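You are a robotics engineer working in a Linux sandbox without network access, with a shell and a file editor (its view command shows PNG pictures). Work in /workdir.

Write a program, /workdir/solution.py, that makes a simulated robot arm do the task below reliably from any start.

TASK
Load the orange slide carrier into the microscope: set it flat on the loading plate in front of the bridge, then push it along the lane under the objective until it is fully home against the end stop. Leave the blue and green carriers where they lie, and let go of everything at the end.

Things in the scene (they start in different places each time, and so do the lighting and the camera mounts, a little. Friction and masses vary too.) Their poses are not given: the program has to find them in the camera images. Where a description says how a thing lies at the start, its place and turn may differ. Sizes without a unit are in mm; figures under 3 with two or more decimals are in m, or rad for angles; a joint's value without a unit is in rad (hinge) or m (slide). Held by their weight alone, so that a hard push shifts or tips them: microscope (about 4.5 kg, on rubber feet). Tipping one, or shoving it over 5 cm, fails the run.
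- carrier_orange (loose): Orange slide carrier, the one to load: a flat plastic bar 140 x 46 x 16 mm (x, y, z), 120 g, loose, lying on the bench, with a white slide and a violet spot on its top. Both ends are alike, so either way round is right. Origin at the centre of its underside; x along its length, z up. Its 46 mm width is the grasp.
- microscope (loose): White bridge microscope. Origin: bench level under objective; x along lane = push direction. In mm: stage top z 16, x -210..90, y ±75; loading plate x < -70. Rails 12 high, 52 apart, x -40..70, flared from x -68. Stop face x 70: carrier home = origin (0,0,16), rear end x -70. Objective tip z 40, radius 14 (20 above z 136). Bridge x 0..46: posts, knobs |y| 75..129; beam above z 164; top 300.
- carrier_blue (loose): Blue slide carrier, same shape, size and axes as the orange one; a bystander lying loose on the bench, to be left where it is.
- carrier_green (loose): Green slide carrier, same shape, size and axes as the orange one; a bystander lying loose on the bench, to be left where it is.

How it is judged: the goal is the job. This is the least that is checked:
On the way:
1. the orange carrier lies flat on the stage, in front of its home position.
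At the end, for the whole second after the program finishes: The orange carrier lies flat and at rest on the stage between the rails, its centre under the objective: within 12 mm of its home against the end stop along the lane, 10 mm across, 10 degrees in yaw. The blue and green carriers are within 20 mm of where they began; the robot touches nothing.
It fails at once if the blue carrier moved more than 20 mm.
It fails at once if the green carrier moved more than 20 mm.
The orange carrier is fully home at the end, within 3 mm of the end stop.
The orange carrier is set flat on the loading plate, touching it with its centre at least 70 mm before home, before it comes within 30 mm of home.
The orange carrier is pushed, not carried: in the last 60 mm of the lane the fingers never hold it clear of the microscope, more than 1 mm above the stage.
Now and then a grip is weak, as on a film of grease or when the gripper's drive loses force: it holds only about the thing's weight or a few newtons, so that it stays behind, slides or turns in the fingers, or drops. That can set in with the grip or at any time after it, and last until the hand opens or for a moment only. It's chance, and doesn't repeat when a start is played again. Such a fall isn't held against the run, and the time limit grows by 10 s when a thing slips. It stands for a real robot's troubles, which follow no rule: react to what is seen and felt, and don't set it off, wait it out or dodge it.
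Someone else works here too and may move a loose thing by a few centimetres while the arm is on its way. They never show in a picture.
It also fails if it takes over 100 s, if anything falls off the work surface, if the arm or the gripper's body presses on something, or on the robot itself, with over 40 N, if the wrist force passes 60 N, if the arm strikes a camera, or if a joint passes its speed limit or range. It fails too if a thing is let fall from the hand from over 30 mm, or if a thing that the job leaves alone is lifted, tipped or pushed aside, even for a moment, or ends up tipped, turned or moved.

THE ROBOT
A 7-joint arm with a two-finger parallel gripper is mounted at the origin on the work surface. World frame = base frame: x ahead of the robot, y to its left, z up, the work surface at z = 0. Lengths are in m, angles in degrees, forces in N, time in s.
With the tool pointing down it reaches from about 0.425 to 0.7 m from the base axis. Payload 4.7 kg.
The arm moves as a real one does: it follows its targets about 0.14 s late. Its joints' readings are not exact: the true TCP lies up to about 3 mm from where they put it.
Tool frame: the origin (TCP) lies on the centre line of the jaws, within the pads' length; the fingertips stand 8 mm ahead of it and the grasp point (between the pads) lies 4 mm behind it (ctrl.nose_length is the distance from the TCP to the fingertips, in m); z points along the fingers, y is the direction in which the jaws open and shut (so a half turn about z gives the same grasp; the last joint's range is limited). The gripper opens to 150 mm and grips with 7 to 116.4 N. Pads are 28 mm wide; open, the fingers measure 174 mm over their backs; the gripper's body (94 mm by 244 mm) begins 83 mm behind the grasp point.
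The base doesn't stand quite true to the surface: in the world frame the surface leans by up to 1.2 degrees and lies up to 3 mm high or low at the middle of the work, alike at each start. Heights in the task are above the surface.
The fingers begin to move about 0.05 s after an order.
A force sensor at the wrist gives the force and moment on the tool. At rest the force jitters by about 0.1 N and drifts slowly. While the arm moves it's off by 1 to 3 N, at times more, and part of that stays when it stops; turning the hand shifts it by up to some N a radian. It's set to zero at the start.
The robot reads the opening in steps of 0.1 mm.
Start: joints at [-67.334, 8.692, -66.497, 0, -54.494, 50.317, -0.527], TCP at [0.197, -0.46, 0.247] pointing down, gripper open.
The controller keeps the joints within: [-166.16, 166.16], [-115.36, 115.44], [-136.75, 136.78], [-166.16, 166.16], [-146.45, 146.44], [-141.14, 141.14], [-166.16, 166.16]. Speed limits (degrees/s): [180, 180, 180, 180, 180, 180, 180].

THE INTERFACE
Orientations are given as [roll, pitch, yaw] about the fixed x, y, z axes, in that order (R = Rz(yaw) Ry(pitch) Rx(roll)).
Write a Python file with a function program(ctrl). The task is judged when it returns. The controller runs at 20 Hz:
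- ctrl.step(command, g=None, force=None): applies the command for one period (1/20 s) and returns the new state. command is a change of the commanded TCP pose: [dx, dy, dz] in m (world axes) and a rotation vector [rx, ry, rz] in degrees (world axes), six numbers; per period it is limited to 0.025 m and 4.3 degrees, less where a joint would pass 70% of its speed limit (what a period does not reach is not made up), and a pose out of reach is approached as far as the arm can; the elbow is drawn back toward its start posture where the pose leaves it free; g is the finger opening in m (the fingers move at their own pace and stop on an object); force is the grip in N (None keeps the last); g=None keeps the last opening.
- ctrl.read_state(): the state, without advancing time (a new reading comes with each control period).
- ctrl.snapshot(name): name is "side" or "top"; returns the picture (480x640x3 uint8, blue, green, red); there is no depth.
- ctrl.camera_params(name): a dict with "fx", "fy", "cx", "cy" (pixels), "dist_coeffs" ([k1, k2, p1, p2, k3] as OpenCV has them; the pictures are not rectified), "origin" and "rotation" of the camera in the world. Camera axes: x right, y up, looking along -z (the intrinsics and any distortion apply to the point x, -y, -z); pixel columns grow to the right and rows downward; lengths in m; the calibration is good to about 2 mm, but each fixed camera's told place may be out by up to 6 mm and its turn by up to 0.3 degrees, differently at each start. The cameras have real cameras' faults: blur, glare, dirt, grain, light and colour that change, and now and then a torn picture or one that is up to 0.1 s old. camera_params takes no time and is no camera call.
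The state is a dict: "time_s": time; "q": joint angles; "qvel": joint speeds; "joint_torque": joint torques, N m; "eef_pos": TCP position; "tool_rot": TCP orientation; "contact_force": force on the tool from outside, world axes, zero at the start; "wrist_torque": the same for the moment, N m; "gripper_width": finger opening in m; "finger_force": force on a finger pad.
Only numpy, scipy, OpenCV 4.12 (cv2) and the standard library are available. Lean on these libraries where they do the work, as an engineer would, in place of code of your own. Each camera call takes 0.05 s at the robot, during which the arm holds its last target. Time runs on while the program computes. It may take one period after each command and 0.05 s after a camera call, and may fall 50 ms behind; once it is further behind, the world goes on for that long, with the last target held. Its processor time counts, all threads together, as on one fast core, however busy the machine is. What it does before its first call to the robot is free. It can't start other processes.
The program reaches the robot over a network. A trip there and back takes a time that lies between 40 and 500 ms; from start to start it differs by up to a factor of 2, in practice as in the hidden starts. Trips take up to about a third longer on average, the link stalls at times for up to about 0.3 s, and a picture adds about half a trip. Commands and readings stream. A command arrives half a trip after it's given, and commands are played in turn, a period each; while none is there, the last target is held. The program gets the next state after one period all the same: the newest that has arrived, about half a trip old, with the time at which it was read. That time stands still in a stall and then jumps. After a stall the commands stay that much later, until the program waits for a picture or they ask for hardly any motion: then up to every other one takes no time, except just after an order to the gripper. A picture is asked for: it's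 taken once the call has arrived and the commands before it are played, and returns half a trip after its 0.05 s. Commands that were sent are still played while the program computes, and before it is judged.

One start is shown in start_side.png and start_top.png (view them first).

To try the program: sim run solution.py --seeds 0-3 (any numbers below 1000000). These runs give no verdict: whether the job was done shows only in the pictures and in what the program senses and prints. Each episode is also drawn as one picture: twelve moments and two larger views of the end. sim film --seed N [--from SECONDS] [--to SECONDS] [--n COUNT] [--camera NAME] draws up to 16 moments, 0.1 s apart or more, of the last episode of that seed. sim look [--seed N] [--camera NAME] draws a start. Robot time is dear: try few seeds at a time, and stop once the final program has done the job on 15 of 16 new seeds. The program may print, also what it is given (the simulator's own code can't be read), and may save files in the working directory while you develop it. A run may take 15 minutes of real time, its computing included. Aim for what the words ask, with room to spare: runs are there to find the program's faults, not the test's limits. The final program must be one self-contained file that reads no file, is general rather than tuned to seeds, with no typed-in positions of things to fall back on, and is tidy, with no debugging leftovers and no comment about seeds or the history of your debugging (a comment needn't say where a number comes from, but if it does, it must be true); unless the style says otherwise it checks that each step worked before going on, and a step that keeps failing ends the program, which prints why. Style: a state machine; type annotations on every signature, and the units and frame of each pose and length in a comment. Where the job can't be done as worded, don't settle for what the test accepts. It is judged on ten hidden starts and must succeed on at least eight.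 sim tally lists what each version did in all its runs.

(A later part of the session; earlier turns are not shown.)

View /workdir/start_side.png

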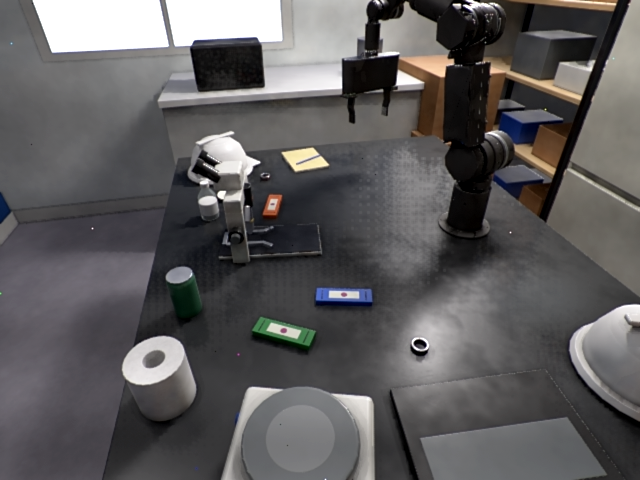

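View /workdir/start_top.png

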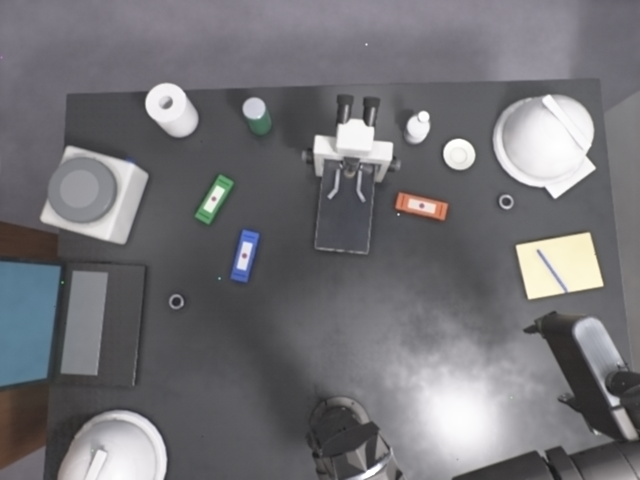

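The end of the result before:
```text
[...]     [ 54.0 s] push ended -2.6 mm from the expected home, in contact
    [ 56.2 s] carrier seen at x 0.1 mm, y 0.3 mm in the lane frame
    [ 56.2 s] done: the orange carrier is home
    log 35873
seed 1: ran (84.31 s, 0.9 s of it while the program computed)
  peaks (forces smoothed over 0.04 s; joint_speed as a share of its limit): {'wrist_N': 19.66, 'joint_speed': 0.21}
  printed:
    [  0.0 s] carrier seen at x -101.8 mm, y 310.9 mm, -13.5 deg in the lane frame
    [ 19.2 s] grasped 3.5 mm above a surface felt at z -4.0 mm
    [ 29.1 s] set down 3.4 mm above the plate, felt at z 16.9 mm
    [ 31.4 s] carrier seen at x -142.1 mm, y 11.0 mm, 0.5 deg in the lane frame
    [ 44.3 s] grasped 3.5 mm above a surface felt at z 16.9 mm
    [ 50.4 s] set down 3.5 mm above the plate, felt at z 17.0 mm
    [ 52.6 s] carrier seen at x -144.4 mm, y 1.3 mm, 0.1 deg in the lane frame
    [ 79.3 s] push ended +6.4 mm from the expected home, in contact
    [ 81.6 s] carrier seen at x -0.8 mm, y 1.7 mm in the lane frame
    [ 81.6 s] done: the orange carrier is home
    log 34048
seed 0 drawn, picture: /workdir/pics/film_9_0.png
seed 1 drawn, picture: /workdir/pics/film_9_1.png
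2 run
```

View /workdir/pics/film_9_0.png

```bash
cd /workdir; cat > lg.py <<'E'
import pickle,sys,numpy as np
np.set_printoptions(suppress=True,linewidth=170,precision=1)
L=pickle.load(open(f'data/r{sys.argv[1]}.pkl','rb'));a,b,k=map(float,sys.argv[2:5])
for i,(c,g,f,s) in enumerate(L['s']):
  if a<=s['time_s']<=b and i%int(k)==0: print(f"{s['time_s']:.2f}",np.array(c[:3])*2e4,s['eef_pos']*1e3,s['tool_rot'],s['contact_force'],f"{s['gripper_width']*1e3:.1f} {s['finger_force']:.1f} qv{np.abs(s['qvel']).max():.1f}")
print([(n,round(t,1)) for n,t,_ in L['p']])
E
python3 lg.py 34048 0 85 8
```

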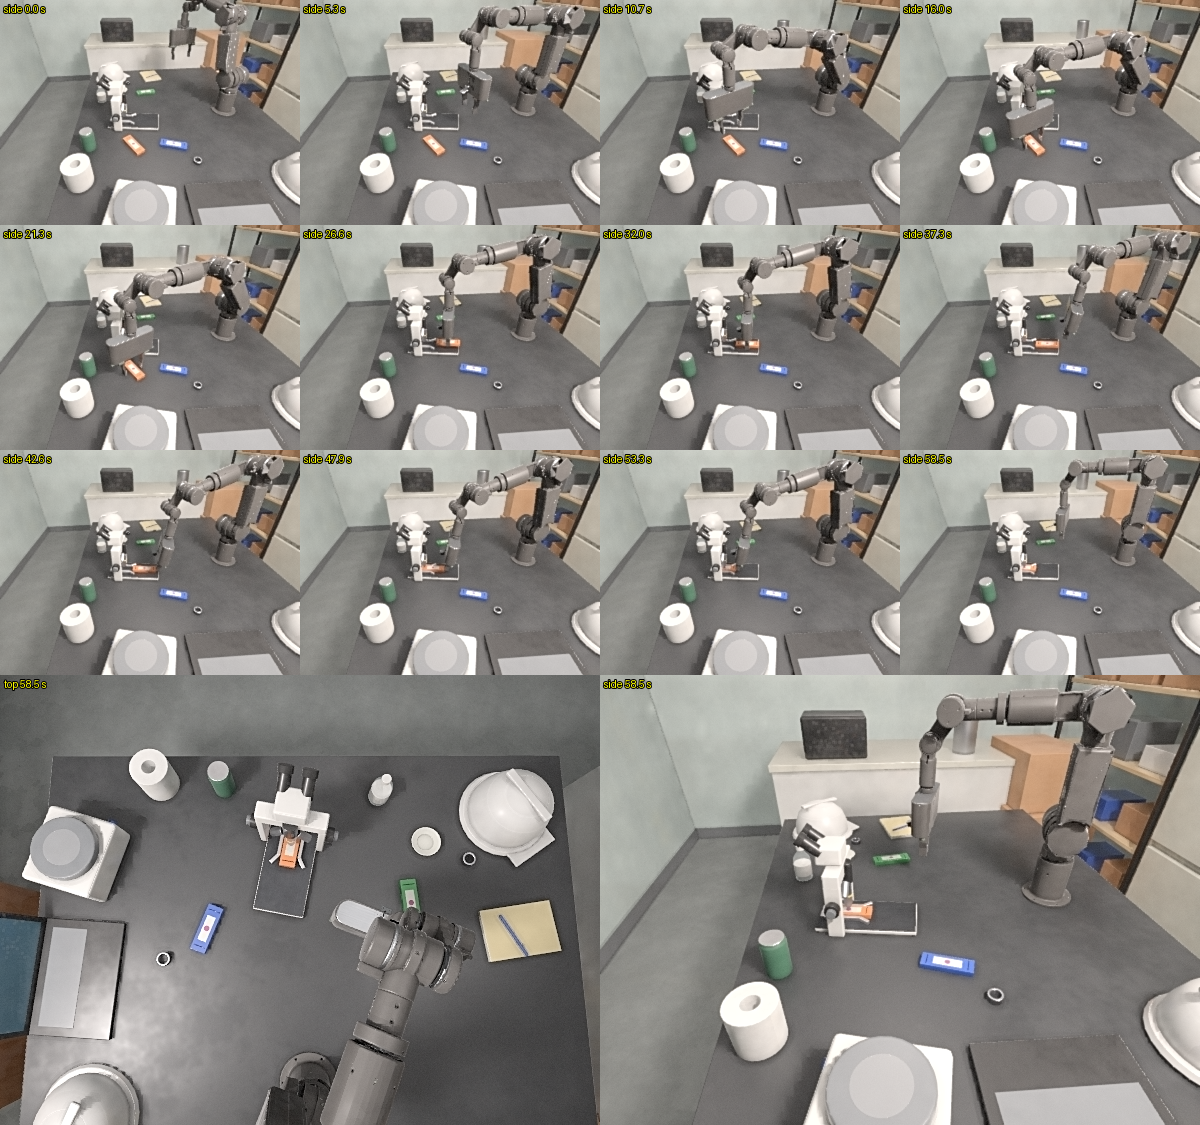

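```text
1.87 [ 6.3  3.8 -1. ] [ 194.8 -456.5  238.3] [179.7  -1.  112.9] [ 0.3 -0.5  3.9] 150.0 0.0 qv0.1
2.28 [ 87.   54.  -15.9] [ 194.8 -456.4  238.3] [179.8  -1.  113. ] [ 0.8 -0.8  3.8] 143.9 0.0 qv1.8
2.68 [142.8 107.4 -28.1] [ 212.1 -450.1  244.4] [-179.8   -0.1  114.5] [ 0.5 -1.6  4.9] 90.2 0.0 qv10.2
3.08 [163.6 169.3 -37.8] [ 254.6 -422.2  236.3] [-179.8    0.2  118.5] [ 0.5 -0.9  2.3] 90.0 0.0 qv18.5
3.48 [158.7 222.1 -44.4] [ 309.1 -376.5  225.1] [-179.7    0.4  124.1] [ 1.2 -0.5  3.5] 90.0 0.0 qv26.1
3.88 [132.6 259.3 -46.5] [ 373.8 -302.3  209.1] [-179.8    0.4  131.9] [0.4 0.1 1.8] 90.0 0.0 qv31.6
4.28 [ 91.1 275.8 -44. ] [ 435.8 -207.3  193.6] [-179.8    0.8  140.9] [1.5 0.4 3.6] 90.0 0.0 qv34.4
4.67 [ 53.4 264.7 -39. ] [ 484.2 -104.   175.3] [-179.8    0.9  149.9] [ 2.4 -1.6  3. ] 90.0 0.0 qv33.4
5.08 [  9.1 229.9 -31.3] [513.3   5.2 153.7] [-179.6    0.5  158.3] [0.4 1.3 3.4] 90.0 0.0 qv30.0
5.48 [-16.6 170.  -22.2] [530.1 110.  138.6] [-179.7    0.9  165.7] [1.4 1.6 3.7] 90.0 0.0 qv24.7
5.88 [-16.7  90.3 -11.7] [529.6 195.8 127.1] [-179.7    1.   171.4] [1.2 1.6 3. ] 90.0 0.0 qv18.2
6.28 [0. 0. 0.] [523.8 254.7 120.5] [-179.7    1.   175.2] [1.3 1.8 4.1] 90.0 0.0 qv10.8
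6.67 [0. 0. 0.] [519.2 283.1 117.2] [-179.7    1.1  177. ] [1.1 1.4 3.5] 90.0 0.0 qv2.9
7.08 [0. 0. 0.] [518.1 283.  117.1] [-179.6    0.9  177. ] [1.1 1.3 4. ] 90.0 0.0 qv1.1
7.47 [0. 0. 0.] [520.1 282.3 117.1] [-179.7    1.1  176.9] [1.3 1.4 4. ] 90.0 0.0 qv0.4
7.88 [-23.6  33.1 -66.1] [520.8 283.1 117.6] [-179.8    1.2  176.9] [1.6 1.5 3.5] 90.0 0.0 qv0.5
8.27 [0. 0. 0.] [520.5 284.  116.2] [-179.7    1.1  177. ] [2.  0.6 4.9] 90.0 0.0 qv3.5
9.27 [  0.   0. -73.] [516.1 288.7 107.6] [-180.    -0.   176.9] [1.6 1.6 3.7] 90.0 0.0 qv0.1
9.68 [   0.     0.  -107.5] [517.4 289.4 106.3] [180.    0.1 176.9] [0.7 0.7 4.3] 90.0 0.0 qv5.2
10.05 [0. 0. 0.] [516.4 288.5  69.4] [-180.    -0.1  176.9] [3.  1.9 4.5] 90.0 0.0 qv10.2
10.48 [0. 0. 0.] [516.2 288.2  38.3] [-180.    -0.1  176.8] [1.8 1.5 3.7] 90.0 0.0 qv1.1
10.88 [  0.   0. -15.] [516.5 288.4  37.7] [-180.    -0.   176.8] [1.5 1.7 3.5] 90.0 0.0 qv0.2
11.27 [ 0.   0.  -6.7] [516.3 288.2  36.6] [-180.    -0.1  176.8] [1.7 1.5 3.5] 90.0 0.0 qv1.0
11.68 [  0.    0.  -13.9] [516.2 288.2  31.4] [-180.    -0.1  176.8] [1.4 1.  3.3] 90.0 0.0 qv0.5
12.03 [ 0.   0.  -7.8] [516.3 288.3  27.7] [-180.    -0.1  176.8] [2.  1.2 3.8] 90.0 0.0 qv1.1
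12.47 [ 0.  0. -1.] [516.4 288.3  22.8] [-180.    -0.   176.8] [1.2 1.5 3.9] 90.0 0.0 qv1.0
12.88 [ 0.   0.  -7.5] [516.4 288.3  19.5] [-180.    -0.   176.8] [1.5 1.5 3.8] 90.0 0.0 qv0.1
13.28 [ 0.   0.  -7.5] [516.3 288.3  17.4] [-180.    -0.   176.8] [1.7 1.9 3.8] 90.0 0.0 qv0.5
13.66 [ 0.   0.  -3.3] [516.4 288.3  15.5] [-180.    -0.   176.8] [1.6 1.6 3.8] 90.0 0.0 qv0.4
14.08 [ 0.   0.  -4.7] [516.3 288.3  12.6] [-180.    -0.1  176.8] [1.6 1.7 3.7] 90.0 0.0 qv0.4
14.48 [ 0.   0.  -7.5] [516.3 288.3  10.3] [-180.    -0.1  176.8] [1.  1.9 3.1] 90.0 0.0 qv0.4
14.88 [ 0.  0. -2.] [516.4 288.3   8.3] [-180.    -0.   176.8] [1.6 1.6 3.8] 90.0 0.0 qv0.4
15.26 [ 0.   0.  -7.5] [516.3 288.3   5.6] [-180.    -0.1  176.8] [1.5 1.6 3.2] 90.0 0.0 qv0.4
15.68 [ 0.   0.  -1.9] [516.5 288.3   4. ] [-180.    -0.   176.7] [0.8 1.2 8.4] 90.0 2.5 qv1.2
16.08 [0. 0. 6.] [516.7 288.3   4. ] [-180.    -0.   176.5] [-0.4  0.1 18.4] 90.0 7.5 qv0.1
16.48 [0. 0. 6.] [516.4 288.3   4. ] [-180.    -0.1  176.8] [ 1.6  2.  10.6] 90.0 3.6 qv2.6
16.88 [0. 0. 6.] [516.3 288.3   4.1] [180.    0.  176.9] [1.3 1.9 5.7] 90.0 1.1 qv0.5
17.24 [  0.    0.  -45.7] [514.4 287.2  11.7] [-179.8   -0.3  176.9] [1.8 1.5 2.8] 90.0 0.0 qv1.9
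17.68 [0. 0. 0.] [516.  288.1  16.1] [-179.9   -0.1  176.8] [0.9 1.6 3.2] 90.0 0.0 qv0.3
18.05 [0. 0. 0.] [517.3 289.1  10.5] [179.9   0.1 176.8] [1.5 1.6 3.5] 90.0 0.0 qv1.1
18.48 [0. 0. 0.] [516.1 288.9   7.7] [180.   -0.1 176.9] [1.3 1.3 3.7] 90.0 0.0 qv0.1
18.88 [0. 0. 0.] [515.9 288.9   7.5] [180.   -0.1 176.8] [1.4 1.3 3.3] 45.8 34.9 qv0.4
19.28 [ 0.   0.  10.3] [515.9 288.9   7.5] [180.   -0.1 176.8] [1.3 1.4 3.2] 45.8 34.9 qv0.1
19.68 [ 0.   0.  72.4] [515.9 288.9   7.5] [180.   -0.1 176.8] [1.3 1.2 3.1] 45.8 34.9 qv0.1
20.06 [  2.6 -29.5   0. ] [512.  286.7  16.6] [-179.7   -0.6  176.8] [-1.4  1.4  3.2] 45.8 34.9 qv9.0
20.44 [   5.4 -106.5    0. ] [516.1 288.5  41.8] [-180.    -0.   176.9] [2.2 1.8 2.2] 45.8 34.9 qv1.2
20.88 [  -8.5 -156.     0. ] [517.2 271.   44.9] [180.    0.1 178.1] [ 0.3 -0.2  2.1] 45.8 34.9 qv11.8
21.24 [ -33.5 -175.3    0. ] [520.5 220.5  43.4] [-180.    -0.   178.8] [1.1 1.2 1.5] 45.8 34.9 qv18.5
21.67 [ -58.  -163.3    0. ] [515.2 150.7  43.7] [-180.    -0.  -178.8] [1.7 1.9 2.9] 45.8 34.9 qv23.4
22.08 [ -65.  -124.9    0. ] [498.3  78.6  44. ] [-180.    0. -176.] [2.1 1.8 2.1] 45.8 34.9 qv24.8
22.47 [-44.2 -67.8   0. ] [474.9  19.6  44.2] [-180.     0.1 -173.4] [1.7 1.2 3.2] 45.8 34.9 qv22.4
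22.88 [21.   3.8  0. ] [449.8 -25.   44.2] [-180.     0.1 -171.2] [1.4 1.9 2.8] 45.8 34.9 qv14.9
23.26 [174.4  31.5   0. ] [436.6 -40.9  43.2] [ 180.    -0.  -169.8] [1.3 1.8 2.1] 45.8 34.9 qv3.2
23.68 [0. 0. 0.] [467.5 -37.4  42. ] [-180.    -0.1 -169.7] [0.6 1.3 2.8] 45.8 34.9 qv24.9
24.07 [0. 0. 0.] [525.8 -27.7  41.8] [-179.9    0.4 -169.7] [2.9 2.1 2.3] 45.8 34.9 qv11.0
24.48 [0. 0. 0.] [529.  -25.6  42.8] [-180.    -0.  -169.6] [1.3 2.1 2.2] 45.8 34.9 qv0.4
24.88 [  0.   0. -15.] [529.2 -25.4  42.9] [-180.    -0.  -169.6] [1.2 1.8 2.4] 46.0 8.0 qv0.1
25.28 [ 0.   0.  -5.7] [529.5 -25.4  41.6] [-180.    -0.1 -169.6] [1.5 2.1 2.5] 46.0 8.0 qv0.9
25.66 [  0.   0. -15.] [530.  -25.4  37.5] [-179.9    0.  -169.6] [1.1 1.8 2.2] 46.0 8.0 qv1.3
26.07 [ 0.  0. -3.] [529.3 -25.4  33.5] [-180.    -0.  -169.6] [2.  1.7 2.6] 46.0 8.0 qv1.1
26.47 [ 0.   0.  -7.5] [529.1 -25.4  30.8] [-180.    -0.1 -169.6] [1.3 2.2 2.1] 46.0 8.0 qv0.2
26.80 [ 0.   0.  -3.7] [529.1 -25.4  28.8] [-180.    -0.1 -169.6] [0.9 1.5 2.7] 46.0 8.0 qv0.5
27.28 [ 0.   0.  21.2] [529.1 -25.4  28.2] [-180.    -0.1 -169.6] [ 0.9  1.8 11.9] 46.0 8.0 qv0.6
27.68 [0. 0. 0.] [529.1 -25.4  28.1] [-180.    -0.1 -169.7] [-0.5  1.9 17.6] 45.9 8.0 qv0.1
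28.08 [ 0.   0.  -7.5] [528.9 -25.3  27.2] [-180.    -0.1 -169.7] [2.1 2.2 4.7] 75.8 0.0 qv3.8
28.48 [ 0.   0.  -7.5] [528.7 -25.3  26.9] [-180.    -0.1 -169.6] [1.8 1.7 4.2] 76.0 0.0 qv0.7
28.88 [ 0.  0. -1.] [530.  -25.4  26.8] [-179.9    0.1 -169.6] [1.3 1.6 3.5] 76.0 0.0 qv0.6
29.28 [  0.    0.  122.5] [529.1 -25.   24.9] [ 180.    -0.  -169.6] [1.4 2.7 8.6] 76.0 2.6 qv0.2
29.68 [  0.    0.  122.5] [529.3 -25.   24.8] [-180.    -0.  -169.8] [ 1.3  2.8 11. ] 76.0 3.9 qv1.3
30.08 [ -79.8 -177.3    0. ] [531.3 -25.1  86.9] [-179.9    0.2 -169.6] [2.4 2.1 4.3] 76.0 0.0 qv14.8
30.48 [-179.7 -239.8    0. ] [526.3 -33.4 111.2] [-180.     0.3 -171.2] [3.3 4.3 5.9] 76.0 0.0 qv17.1
30.86 [-149.3 -124.5    0. ] [ 485.9 -114.5  110.2] [-180.     0.2  175.3] [0.3 0.8 3.6] 76.0 0.0 qv31.6
31.28 [0. 0. 0.] [ 409.  -209.1  110.6] [180.    0.3 155.5] [4.7 6.  4.5] 76.0 0.0 qv25.0
33.82 [143.5 116.2   0. ] [ 368.9 -237.2  107.5] [180.   -0.1 147.3] [1.2 0.5 3.7] 76.0 0.0 qv0.1
34.22 [180.  230.2   0. ] [ 376.7 -225.7  105.5] [-179.9   -0.6  150. ] [-1.7 -0.5  2.9] 89.9 0.0 qv16.0
34.60 [ 89.  188.6   0. ] [ 440.6 -170.3  106. ] [-180.    -0.2  164.1] [1.7 0.1 3.1] 90.0 0.0 qv31.4
35.02 [0. 0. 0.] [507.8 -76.3 105.8] [-179.9    0.1 -177.8] [ 0.7 -0.2  3.6] 90.0 0.0 qv25.4
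35.41 [0. 0. 0.] [531.4 -22.2 106.7] [-179.9    0.  -168.9] [2.  3.7 3.7] 90.0 0.0 qv2.7
35.77 [0. 0. 0.] [532.2 -26.4 107.4] [-180.    -0.  -169.4] [1.4 5.2 4.1] 90.0 0.0 qv2.6
36.79 [   0.     0.  -103.3] [532.7 -23.8 107.6] [-179.9   -0.  -169.2] [0.9 1.7 3.5] 90.0 0.0 qv0.1
37.19 [  0.    0.  -60.3] [534.6 -23.9 100.1] [-179.9    0.2 -169.2] [1.7 2.3 4.5] 90.0 0.0 qv10.4
37.58 [0. 0. 0.] [532.2 -23.8  56.9] [-180.    -0.1 -169.2] [1.5 2.7 3.6] 90.0 0.0 qv6.9
37.99 [0. 0. 0.] [532.6 -23.8  46.7] [-179.9   -0.  -169.2] [1.4 2.1 3.6] 90.0 0.0 qv0.2
38.38 [  0.   0. -15.] [532.5 -23.4  46.4] [ 180.    -0.  -169.2] [1.6 2.1 3.9] 90.0 0.0 qv0.1
38.80 [  0.   0. -15.] [532.4 -23.4  42.5] [ 180.    -0.  -169.2] [1.7 1.7 4.2] 90.0 0.0 qv1.2
39.18 [ 0.   0.  -8.6] [532.6 -23.4  38.8] [ 180.    -0.  -169.2] [1.4 2.3 4.2] 90.0 0.0 qv1.0
39.60 [ 0.  0. -1.] [532.4 -23.4  33.6] [ 180.    -0.  -169.2] [1.2 1.7 3.7] 90.0 0.0 qv0.6
39.99 [ 0.  0. -1.] [532.4 -23.4  29.1] [ 180.    -0.1 -169.2] [1.1 1.6 3.6] 90.0 0.0 qv0.8
40.38 [ 0.   0.  -2.1] [532.5 -23.4  27.9] [ 180.    -0.  -169.2] [1.1 2.  4.3] 90.0 0.0 qv0.5
40.78 [ 0.   0.  -7.5] [532.4 -23.4  25.1] [ 180.    -0.  -169.2] [1.3 2.2 3.8] 90.0 0.0 qv0.5
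41.19 [0. 0. 6.] [532.4 -23.4  24.9] [ 180.    -0.1 -169.2] [ 1.2  2.9 13.8] 90.0 5.1 qv0.7
41.58 [0. 0. 6.] [532.7 -23.4  24.8] [ 180.    -0.1 -169.5] [ 0.2  3.4 18.4] 90.0 7.3 qv1.0
41.98 [0. 0. 6.] [532.2 -23.4  25. ] [ 180.    -0.  -169.1] [2.8 1.8 5.6] 90.0 0.9 qv0.3
42.39 [  0.    0.  -41.2] [530.1 -23.3  32.8] [ 179.9   -0.4 -169.1] [1.1 1.8 3.8] 90.0 0.0 qv1.3
42.79 [0. 0. 0.] [532.3 -23.4  35.8] [ 180.    -0.  -169.2] [0.7 1.6 3.2] 90.0 0.0 qv3.8
43.17 [0. 0. 0.] [533.4 -23.4  30.5] [-180.     0.1 -169.2] [1.2 2.6 3.8] 90.0 0.0 qv1.0
43.58 [0. 0. 0.] [532.5 -23.6  28.5] [-180.    -0.  -169.2] [1.4 1.8 3.4] 90.0 0.0 qv0.7
43.98 [0. 0. 0.] [532.4 -23.8  28.4] [-180.    -0.1 -169.2] [1.3 2.1 3.7] 45.8 34.9 qv0.1
44.37 [ 0.   0.  65.5] [532.4 -23.8  28.4] [-180.    -0.1 -169.2] [1.4 1.8 3.6] 45.8 34.9 qv0.1
44.79 [0. 0. 0.] [532.4 -23.8  28.4] [-180.    -0.1 -169.2] [1.2 1.7 3.6] 45.8 34.9 qv0.1
45.19 [0. 0. 0.] [530.2 -32.1  35. ] [ 180.    -0.3 -169.5] [1.3 3.  2.4] 45.8 34.9 qv6.1
45.59 [0. 0. 0.] [531.4 -36.5  37.7] [-179.9   -0.1 -169.8] [1.5 1.6 2.4] 45.8 34.9 qv0.8
45.99 [ 0.   0.  -7.5] [531.5 -36.5  37.9] [-179.9   -0.  -169.8] [1.  1.3 2.5] 46.0 8.0 qv0.2
46.38 [ 0.  0. -1.] [531.3 -35.3  37.9] [-180.    -0.1 -169.7] [1.  2.  2.2] 46.0 8.0 qv0.1
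46.79 [ 0.  0. -1.] [533.3 -35.4  38. ] [-179.9    0.2 -169.6] [1.5 1.7 2.3] 46.0 8.0 qv0.7
47.18 [ 0.   0.  -7.5] [531.6 -35.3  34.3] [-179.9   -0.  -169.6] [1.3 1.6 2.3] 46.0 8.0 qv0.5
47.54 [ 0.   0.  -1.2] [531.5 -35.3  32.9] [-180.    -0.1 -169.6] [1.4 1.8 2.9] 46.0 8.0 qv0.5
47.98 [ 0.   0.  -7.5] [531.5 -34.9  30.2] [ 180.    -0.  -169.7] [1.6 1.9 2.6] 46.0 8.0 qv0.3
48.39 [ 0.  0. -1.] [531.6 -34.9  28.6] [ 180.    -0.1 -169.7] [0.6 2.5 8.1] 46.0 8.0 qv0.1
48.77 [0. 0. 0.] [531.7 -34.9  28.2] [ 180.   -0. -170.] [-0.8  2.4 16.8] 46.0 8.0 qv3.1
49.17 [0. 0. 0.] [532.3 -34.9  27.3] [-180.     0.1 -170. ] [1.3 1.5 4.1] 62.7 0.0 qv4.8
49.59 [ 0.   0.  -7.5] [531.3 -34.8  27.1] [ 180.    -0.1 -169.7] [0.6 2.2 3.3] 76.0 0.0 qv3.5
49.97 [ 0.  0. -1.] [530.9 -34.8  27.1] [ 180.    -0.1 -169.7] [1.1 1.9 4.1] 76.0 0.0 qv0.4
50.39 [ 0.   0.  -7.5] [531.3 -34.8  25. ] [ 180.    -0.1 -169.7] [1.4 2.2 8.8] 76.0 2.6 qv0.5
50.77 [  0.    0.  191.4] [531.5 -34.8  25. ] [ 180.    -0.  -169.9] [ 0.5  2.4 10.4] 76.0 3.2 qv0.6
51.18 [-39.7 -89.9   0. ] [526.7 -34.5  50.4] [ 179.8   -0.8 -169.7] [0.1 2.9 2. ] 76.0 0.0 qv16.8
51.58 [-152.5 -232.5    0. ] [531.5 -35.  105.8] [-180.     0.1 -169.7] [2.  2.5 3.8] 76.0 0.0 qv2.3
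51.97 [-185.6 -171.     0. ] [509.  -85.4 110.2] [-179.9    0.3 -178. ] [-0.1  2.9  4.3] 76.0 0.0 qv26.0
52.38 [-17.3 -12.2   0. ] [ 438.9 -184.   110.7] [-179.9    0.4  162.8] [1.5 0.2 5.1] 76.0 0.0 qv32.8
54.11 [ 62.3 113.3  -0. ] [ 368.5 -237.7  107.5] [-180.    -0.1  147.2] [1.3 0.2 3.8] 76.0 0.0 qv0.1
54.49 [ 79.9 279.7  -0.3] [ 370.5 -235.   107.3] [-180.     0.2  147.9] [ 1.2 -1.1  3.5] 55.6 0.0 qv8.8
54.90 [ 6.8 79.5 -0.1] [ 398.2 -169.6  107.4] [-179.8    4.3  164. ] [ 0.8 -1.6  3.5] 14.0 0.0 qv31.5
55.30 [   0.     0.  -117.7] [421.8 -66.8 107.3] [-179.9   10.5 -172.9] [3.4 8.4 5.2] 14.0 0.0 qv30.7
55.69 [  0.    0.  -15.3] [426.4 -51.5  96.5] [-179.8   12.2 -169.2] [1.2 2.1 4.8] 14.0 0.0 qv10.0
56.09 [0. 0. 0.] [425.  -53.9  53.5] [-180.    11.9 -169.7] [1.5 1.6 3.3] 14.0 0.0 qv6.2
56.51 [0. 0. 0.] [425.5 -55.6  47.5] [-179.9   12.  -169.9] [1.  1.7 3.8] 14.0 0.0 qv1.5
56.91 [  0.   0. -15.] [426.3 -53.2  47.4] [-179.9   12.1 -169.6] [0.9 1.8 4.1] 14.0 0.0 qv0.4
57.31 [ 0.   0.  -4.6] [425.6 -53.   46.5] [-179.9   12.  -169.6] [1.1 2.1 3.7] 14.0 0.0 qv1.1
57.71 [  0.   0. -15.] [424.9 -52.4  40.9] [ 180.    11.9 -169.6] [1.3 2.1 4.3] 14.0 0.0 qv0.9
58.08 [ 0.  0. -7.] [425.4 -52.8  37.2] [-180.    11.9 -169.6] [0.6 1.5 4.4] 14.0 0.0 qv1.2
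58.51 [3.1 0.6 0. ] [425.5 -53.   32.3] [-179.9   11.9 -169.6] [0.3 1.7 4. ] 14.0 0.0 qv0.8
58.90 [1.  0.2 0. ] [426.6 -51.2  27.5] [ 179.9   11.6 -169.6] [0.8 2.5 3. ] 14.0 0.0 qv2.7
59.30 [1.6 0.3 0. ] [432.1 -51.4  31. ] [ 180.    12.  -169.6] [0.6 1.9 3.7] 14.0 0.0 qv0.5
59.71 [17.2  3.1  0. ] [437.5 -50.1  31.4] [ 179.9   12.  -169.7] [1.  2.2 4.3] 14.0 0.0 qv2.0
60.08 [9.6 1.7 0. ] [440.2 -50.1  31.3] [-180.    12.  -169.6] [0.4 1.9 3.9] 14.0 0.0 qv2.1
60.51 [3.2 0.5 0. ] [444.9 -49.4  31.3] [-180.    11.9 -169.6] [0.4 1.4 3.8] 14.0 0.0 qv1.1
60.91 [17.3  2.5  0. ] [449.9 -48.6  31.4] [-180.    12.  -169.6] [0.9 1.8 3.7] 14.0 0.0 qv1.4
61.28 [10.   1.4  0. ] [453.2 -48.2  31.3] [-180.    11.9 -169.6] [0.8 1.6 4.1] 14.0 0.0 qv2.2
61.71 [6.9 1.  0. ] [457.5 -47.5  31.3] [-180.    11.9 -169.6] [0.9 1.7 4. ] 14.0 0.1 qv1.6
62.10 [10.8  1.5  0. ] [462.1 -46.9  31.3] [-180.    11.9 -169.6] [0.5 1.6 4.1] 14.0 0.1 qv1.4
62.51 [15.4  2.2  0. ] [466.4 -46.3  31.3] [-180.    11.9 -169.6] [0.7 1.8 3.6] 14.0 0.1 qv2.0
62.91 [8.6 1.2 0. ] [470.2 -45.7  31.3] [-180.    11.9 -169.6] [0.7 2.  3.6] 14.0 0.1 qv1.6
63.30 [8.9 1.3 0. ] [474.8 -45.1  31.3] [-180.    12.  -169.6] [1.1 1.9 3.7] 14.0 0.1 qv1.5
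63.69 [9.7 1.8 0. ] [479.  -44.5  31.3] [-180.    12.  -169.6] [0.7 1.7 4.1] 14.0 0.1 qv1.9
64.08 [6.5 1.2 0. ] [482.8 -43.9  31.3] [-180.    11.9 -169.6] [0.7 1.9 3.6] 14.0 0.1 qv1.9
64.50 [8.7 1.6 0. ] [487.4 -43.1  31.3] [-180.    11.9 -169.6] [0.8 1.7 4.1] 14.0 0.1 qv1.5
64.89 [7.4 1.3 0. ] [491.7 -42.3  31.3] [-180.    12.  -169.6] [1.  1.9 4.3] 14.0 0.1 qv1.6
65.30 [16.5  3.   0. ] [495.9 -41.5  31.3] [-180.    12.  -169.6] [0.6 2.3 4.1] 14.0 0.1 qv1.8
65.70 [8.1 1.5 0. ] [499.8 -40.8  31.3] [-180.    11.9 -169.6] [0.5 2.4 4.2] 14.0 0.1 qv1.7
66.08 [14.2  2.6  0. ] [504.2 -40.1  31.3] [-180.    11.9 -169.6] [0.5 1.3 4. ] 14.0 0.1 qv1.7
66.50 [8.  1.4 0. ] [508.6 -39.3  31.3] [-180.    12.  -169.6] [0.6 1.5 4.1] 14.0 0.1 qv1.7
66.91 [11.  2.  0.] [512.9 -38.5  31.3] [-180.    12.  -169.6] [0.4 1.1 3.6] 14.0 0.1 qv1.7
67.27 [10.3  1.9  0. ] [516.6 -37.8  31.3] [-180.    11.9 -169.6] [0.5 1.6 4.2] 14.0 0.1 qv1.9
67.68 [13.4  2.4  0. ] [521.1 -37.   31.3] [-180.    11.9 -169.6] [0.3 1.9 3.5] 14.0 0.1 qv1.6
68.12 [9.8 1.8 0. ] [525.6 -36.2  31.3] [-180.    11.9 -169.6] [1.  1.5 4.2] 14.0 0.1 qv2.0
68.51 [15.   2.7  0. ] [530.2 -35.3  31.3] [-180.    12.  -169.6] [0.8 1.9 3.9] 14.0 0.1 qv1.5
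68.91 [12.   2.2  0. ] [534.5 -34.5  31.3] [-180.    11.9 -169.6] [0.4 1.6 3.8] 14.0 0.1 qv2.0
69.31 [11.8  2.1  0. ] [538.6 -33.8  31.3] [-180.    11.9 -169.6] [0.5 1.3 3.6] 14.0 0.1 qv1.8
69.69 [6.1 1.1 0. ] [542.7 -33.1  31.3] [-180.    11.9 -169.6] [0.6 1.8 4. ] 14.0 0.1 qv1.6
70.08 [11.8  2.1  0. ] [547.1 -32.3  31.3] [-180.    12.  -169.6] [0.9 1.8 3.9] 14.0 0.1 qv1.8
70.49 [7.3 1.3 0. ] [551.3 -31.5  31.3] [-180.    11.9 -169.6] [0.8 1.9 3.6] 14.0 0.1 qv1.9
70.88 [10.4  1.9  0. ] [555.3 -30.8  31.3] [-180.    11.9 -169.6] [0.9 1.7 3.2] 14.0 0.1 qv1.9
71.30 [10.4  1.9  0. ] [559.9 -30.   31.3] [-180.    11.9 -169.6] [0.3 1.3 3.9] 14.0 0.1 qv1.7
71.70 [12.6  2.3  0. ] [564.1 -29.2  31.3] [-180.    11.9 -169.6] [1.1 1.5 4.1] 14.0 0.1 qv2.0
72.07 [11.4  2.1  0. ] [567.9 -28.5  31.3] [-180.    11.9 -169.6] [0.9 1.6 4.1] 14.0 0.1 qv1.8
72.50 [1.  0.2 0. ] [572.5 -27.7  31.3] [-180.    12.  -169.6] [0.  2.1 4. ] 14.0 0.1 qv1.5
72.89 [7.4 1.3 0. ] [575.7 -27.1  31.3] [-180.    12.  -169.6] [0.4 1.7 4.3] 14.0 0.1 qv0.5
73.30 [7.4 1.3 0. ] [577.1 -26.9  31.3] [-180.    12.  -169.6] [1.2 1.6 3.7] 14.0 0.1 qv1.5
73.69 [1.9 0.3 0. ] [578.2 -26.6  31.3] [-180.    11.9 -169.6] [0.5 1.9 4.2] 14.0 0.1 qv0.4
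74.08 [1.1 0.2 0. ] [579.9 -26.3  31.3] [-180.    12.  -169.6] [0.2 1.9 4.2] 14.0 0.1 qv0.3
74.51 [7.3 1.3 0. ] [581.7 -26.   31.3] [-180.    12.  -169.6] [0.6 1.6 3.6] 14.0 0.1 qv0.8
74.88 [1.  0.2 0. ] [582.7 -25.8  31.3] [-180.    11.9 -169.6] [0.7 1.9 4. ] 14.0 0.1 qv0.7
75.28 [7.4 1.3 0. ] [584.7 -25.5  31.3] [-180.    12.  -169.6] [0.6 2.  4. ] 14.0 0.1 qv0.5
75.70 [4.6 0.8 0. ] [585.8 -25.2  31.3] [-180.    11.9 -169.6] [0.7 1.9 4.5] 14.0 0.1 qv0.8
76.10 [3.2 0.6 0. ] [587.5 -24.9  31.3] [-180.    11.9 -169.6] [0.2 1.9 4. ] 14.0 0.1 qv0.6
76.51 [3.8 0.7 0. ] [589.3 -24.6  31.3] [-180.    12.  -169.6] [0.7 1.8 4. ] 14.0 0.1 qv0.6
76.90 [4.9 0.9 0. ] [590.9 -24.3  31.3] [-180.    12.  -169.6] [1.1 1.5 4.2] 14.0 0.1 qv0.9
77.27 [2.  0.4 0. ] [592.  -24.1  31.3] [-180.    11.9 -169.6] [0.5 1.7 4. ] 14.0 0.1 qv0.5
77.68 [2.1 0.4 0. ] [593.8 -23.8  31.3] [-180.    12.  -169.6] [0.4 1.7 4.2] 14.0 0.1 qv0.6
78.11 [6.8 1.2 0. ] [595.4 -23.5  31.3] [-180.    12.  -169.6] [0.2 1.7 3.6] 14.0 0.1 qv1.0
78.48 [1.  0.2 0. ] [596.4 -23.3  31.3] [-180.    11.9 -169.6] [-0.2  1.4  4.7] 14.0 0.4 qv0.4
78.88 [1.  0.2 0. ] [596.6 -23.2  31.2] [-180.    11.7 -169.6] [-4.2  1.   8.5] 14.0 2.5 qv0.5
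79.31 [ 0.   0.  29.9] [596.7 -23.2  31.1] [ 180.    11.6 -169.6] [-5.4  1.   9.9] 14.0 3.2 qv0.3
79.68 [  0.    0.  156.6] [583.2 -25.6  33. ] [-179.7   12.1 -169.3] [1.8 2.  5. ] 14.0 0.0 qv15.8
80.11 [ -99.  -110.9    0.1] [570.4 -27.7  73.1] [-180.    11.9 -169.5] [2.1 0.9 5.3] 14.0 0.0 qv17.1
80.49 [-207.9 -192.6    0.2] [567.8 -31.2 107.9] [ 179.9   11.9 -170.4] [1.1 2.9 2.3] 14.0 0.0 qv5.5
80.92 [-168.1 -188.7    0.1] [512.4 -90.  108.9] [-180.     9.2 -180. ] [0.6 1.3 2.2] 14.0 0.0 qv23.0
81.30 [-36.9 -41.5   0. ] [ 433.7 -168.4  109.2] [180.    4.9 164. ] [ 0.8 -1.   4.8] 14.0 0.0 qv29.8
[('top', 0.4), ('top', 1.0), ('side', 1.8), ('side', 9.1), ('top', 32.0), ('top', 32.6), ('side', 33.5), ('side', 36.5), ('top', 53.2), ('top', 53.9), ('top', 82.2), ('top', 82.8)]
```

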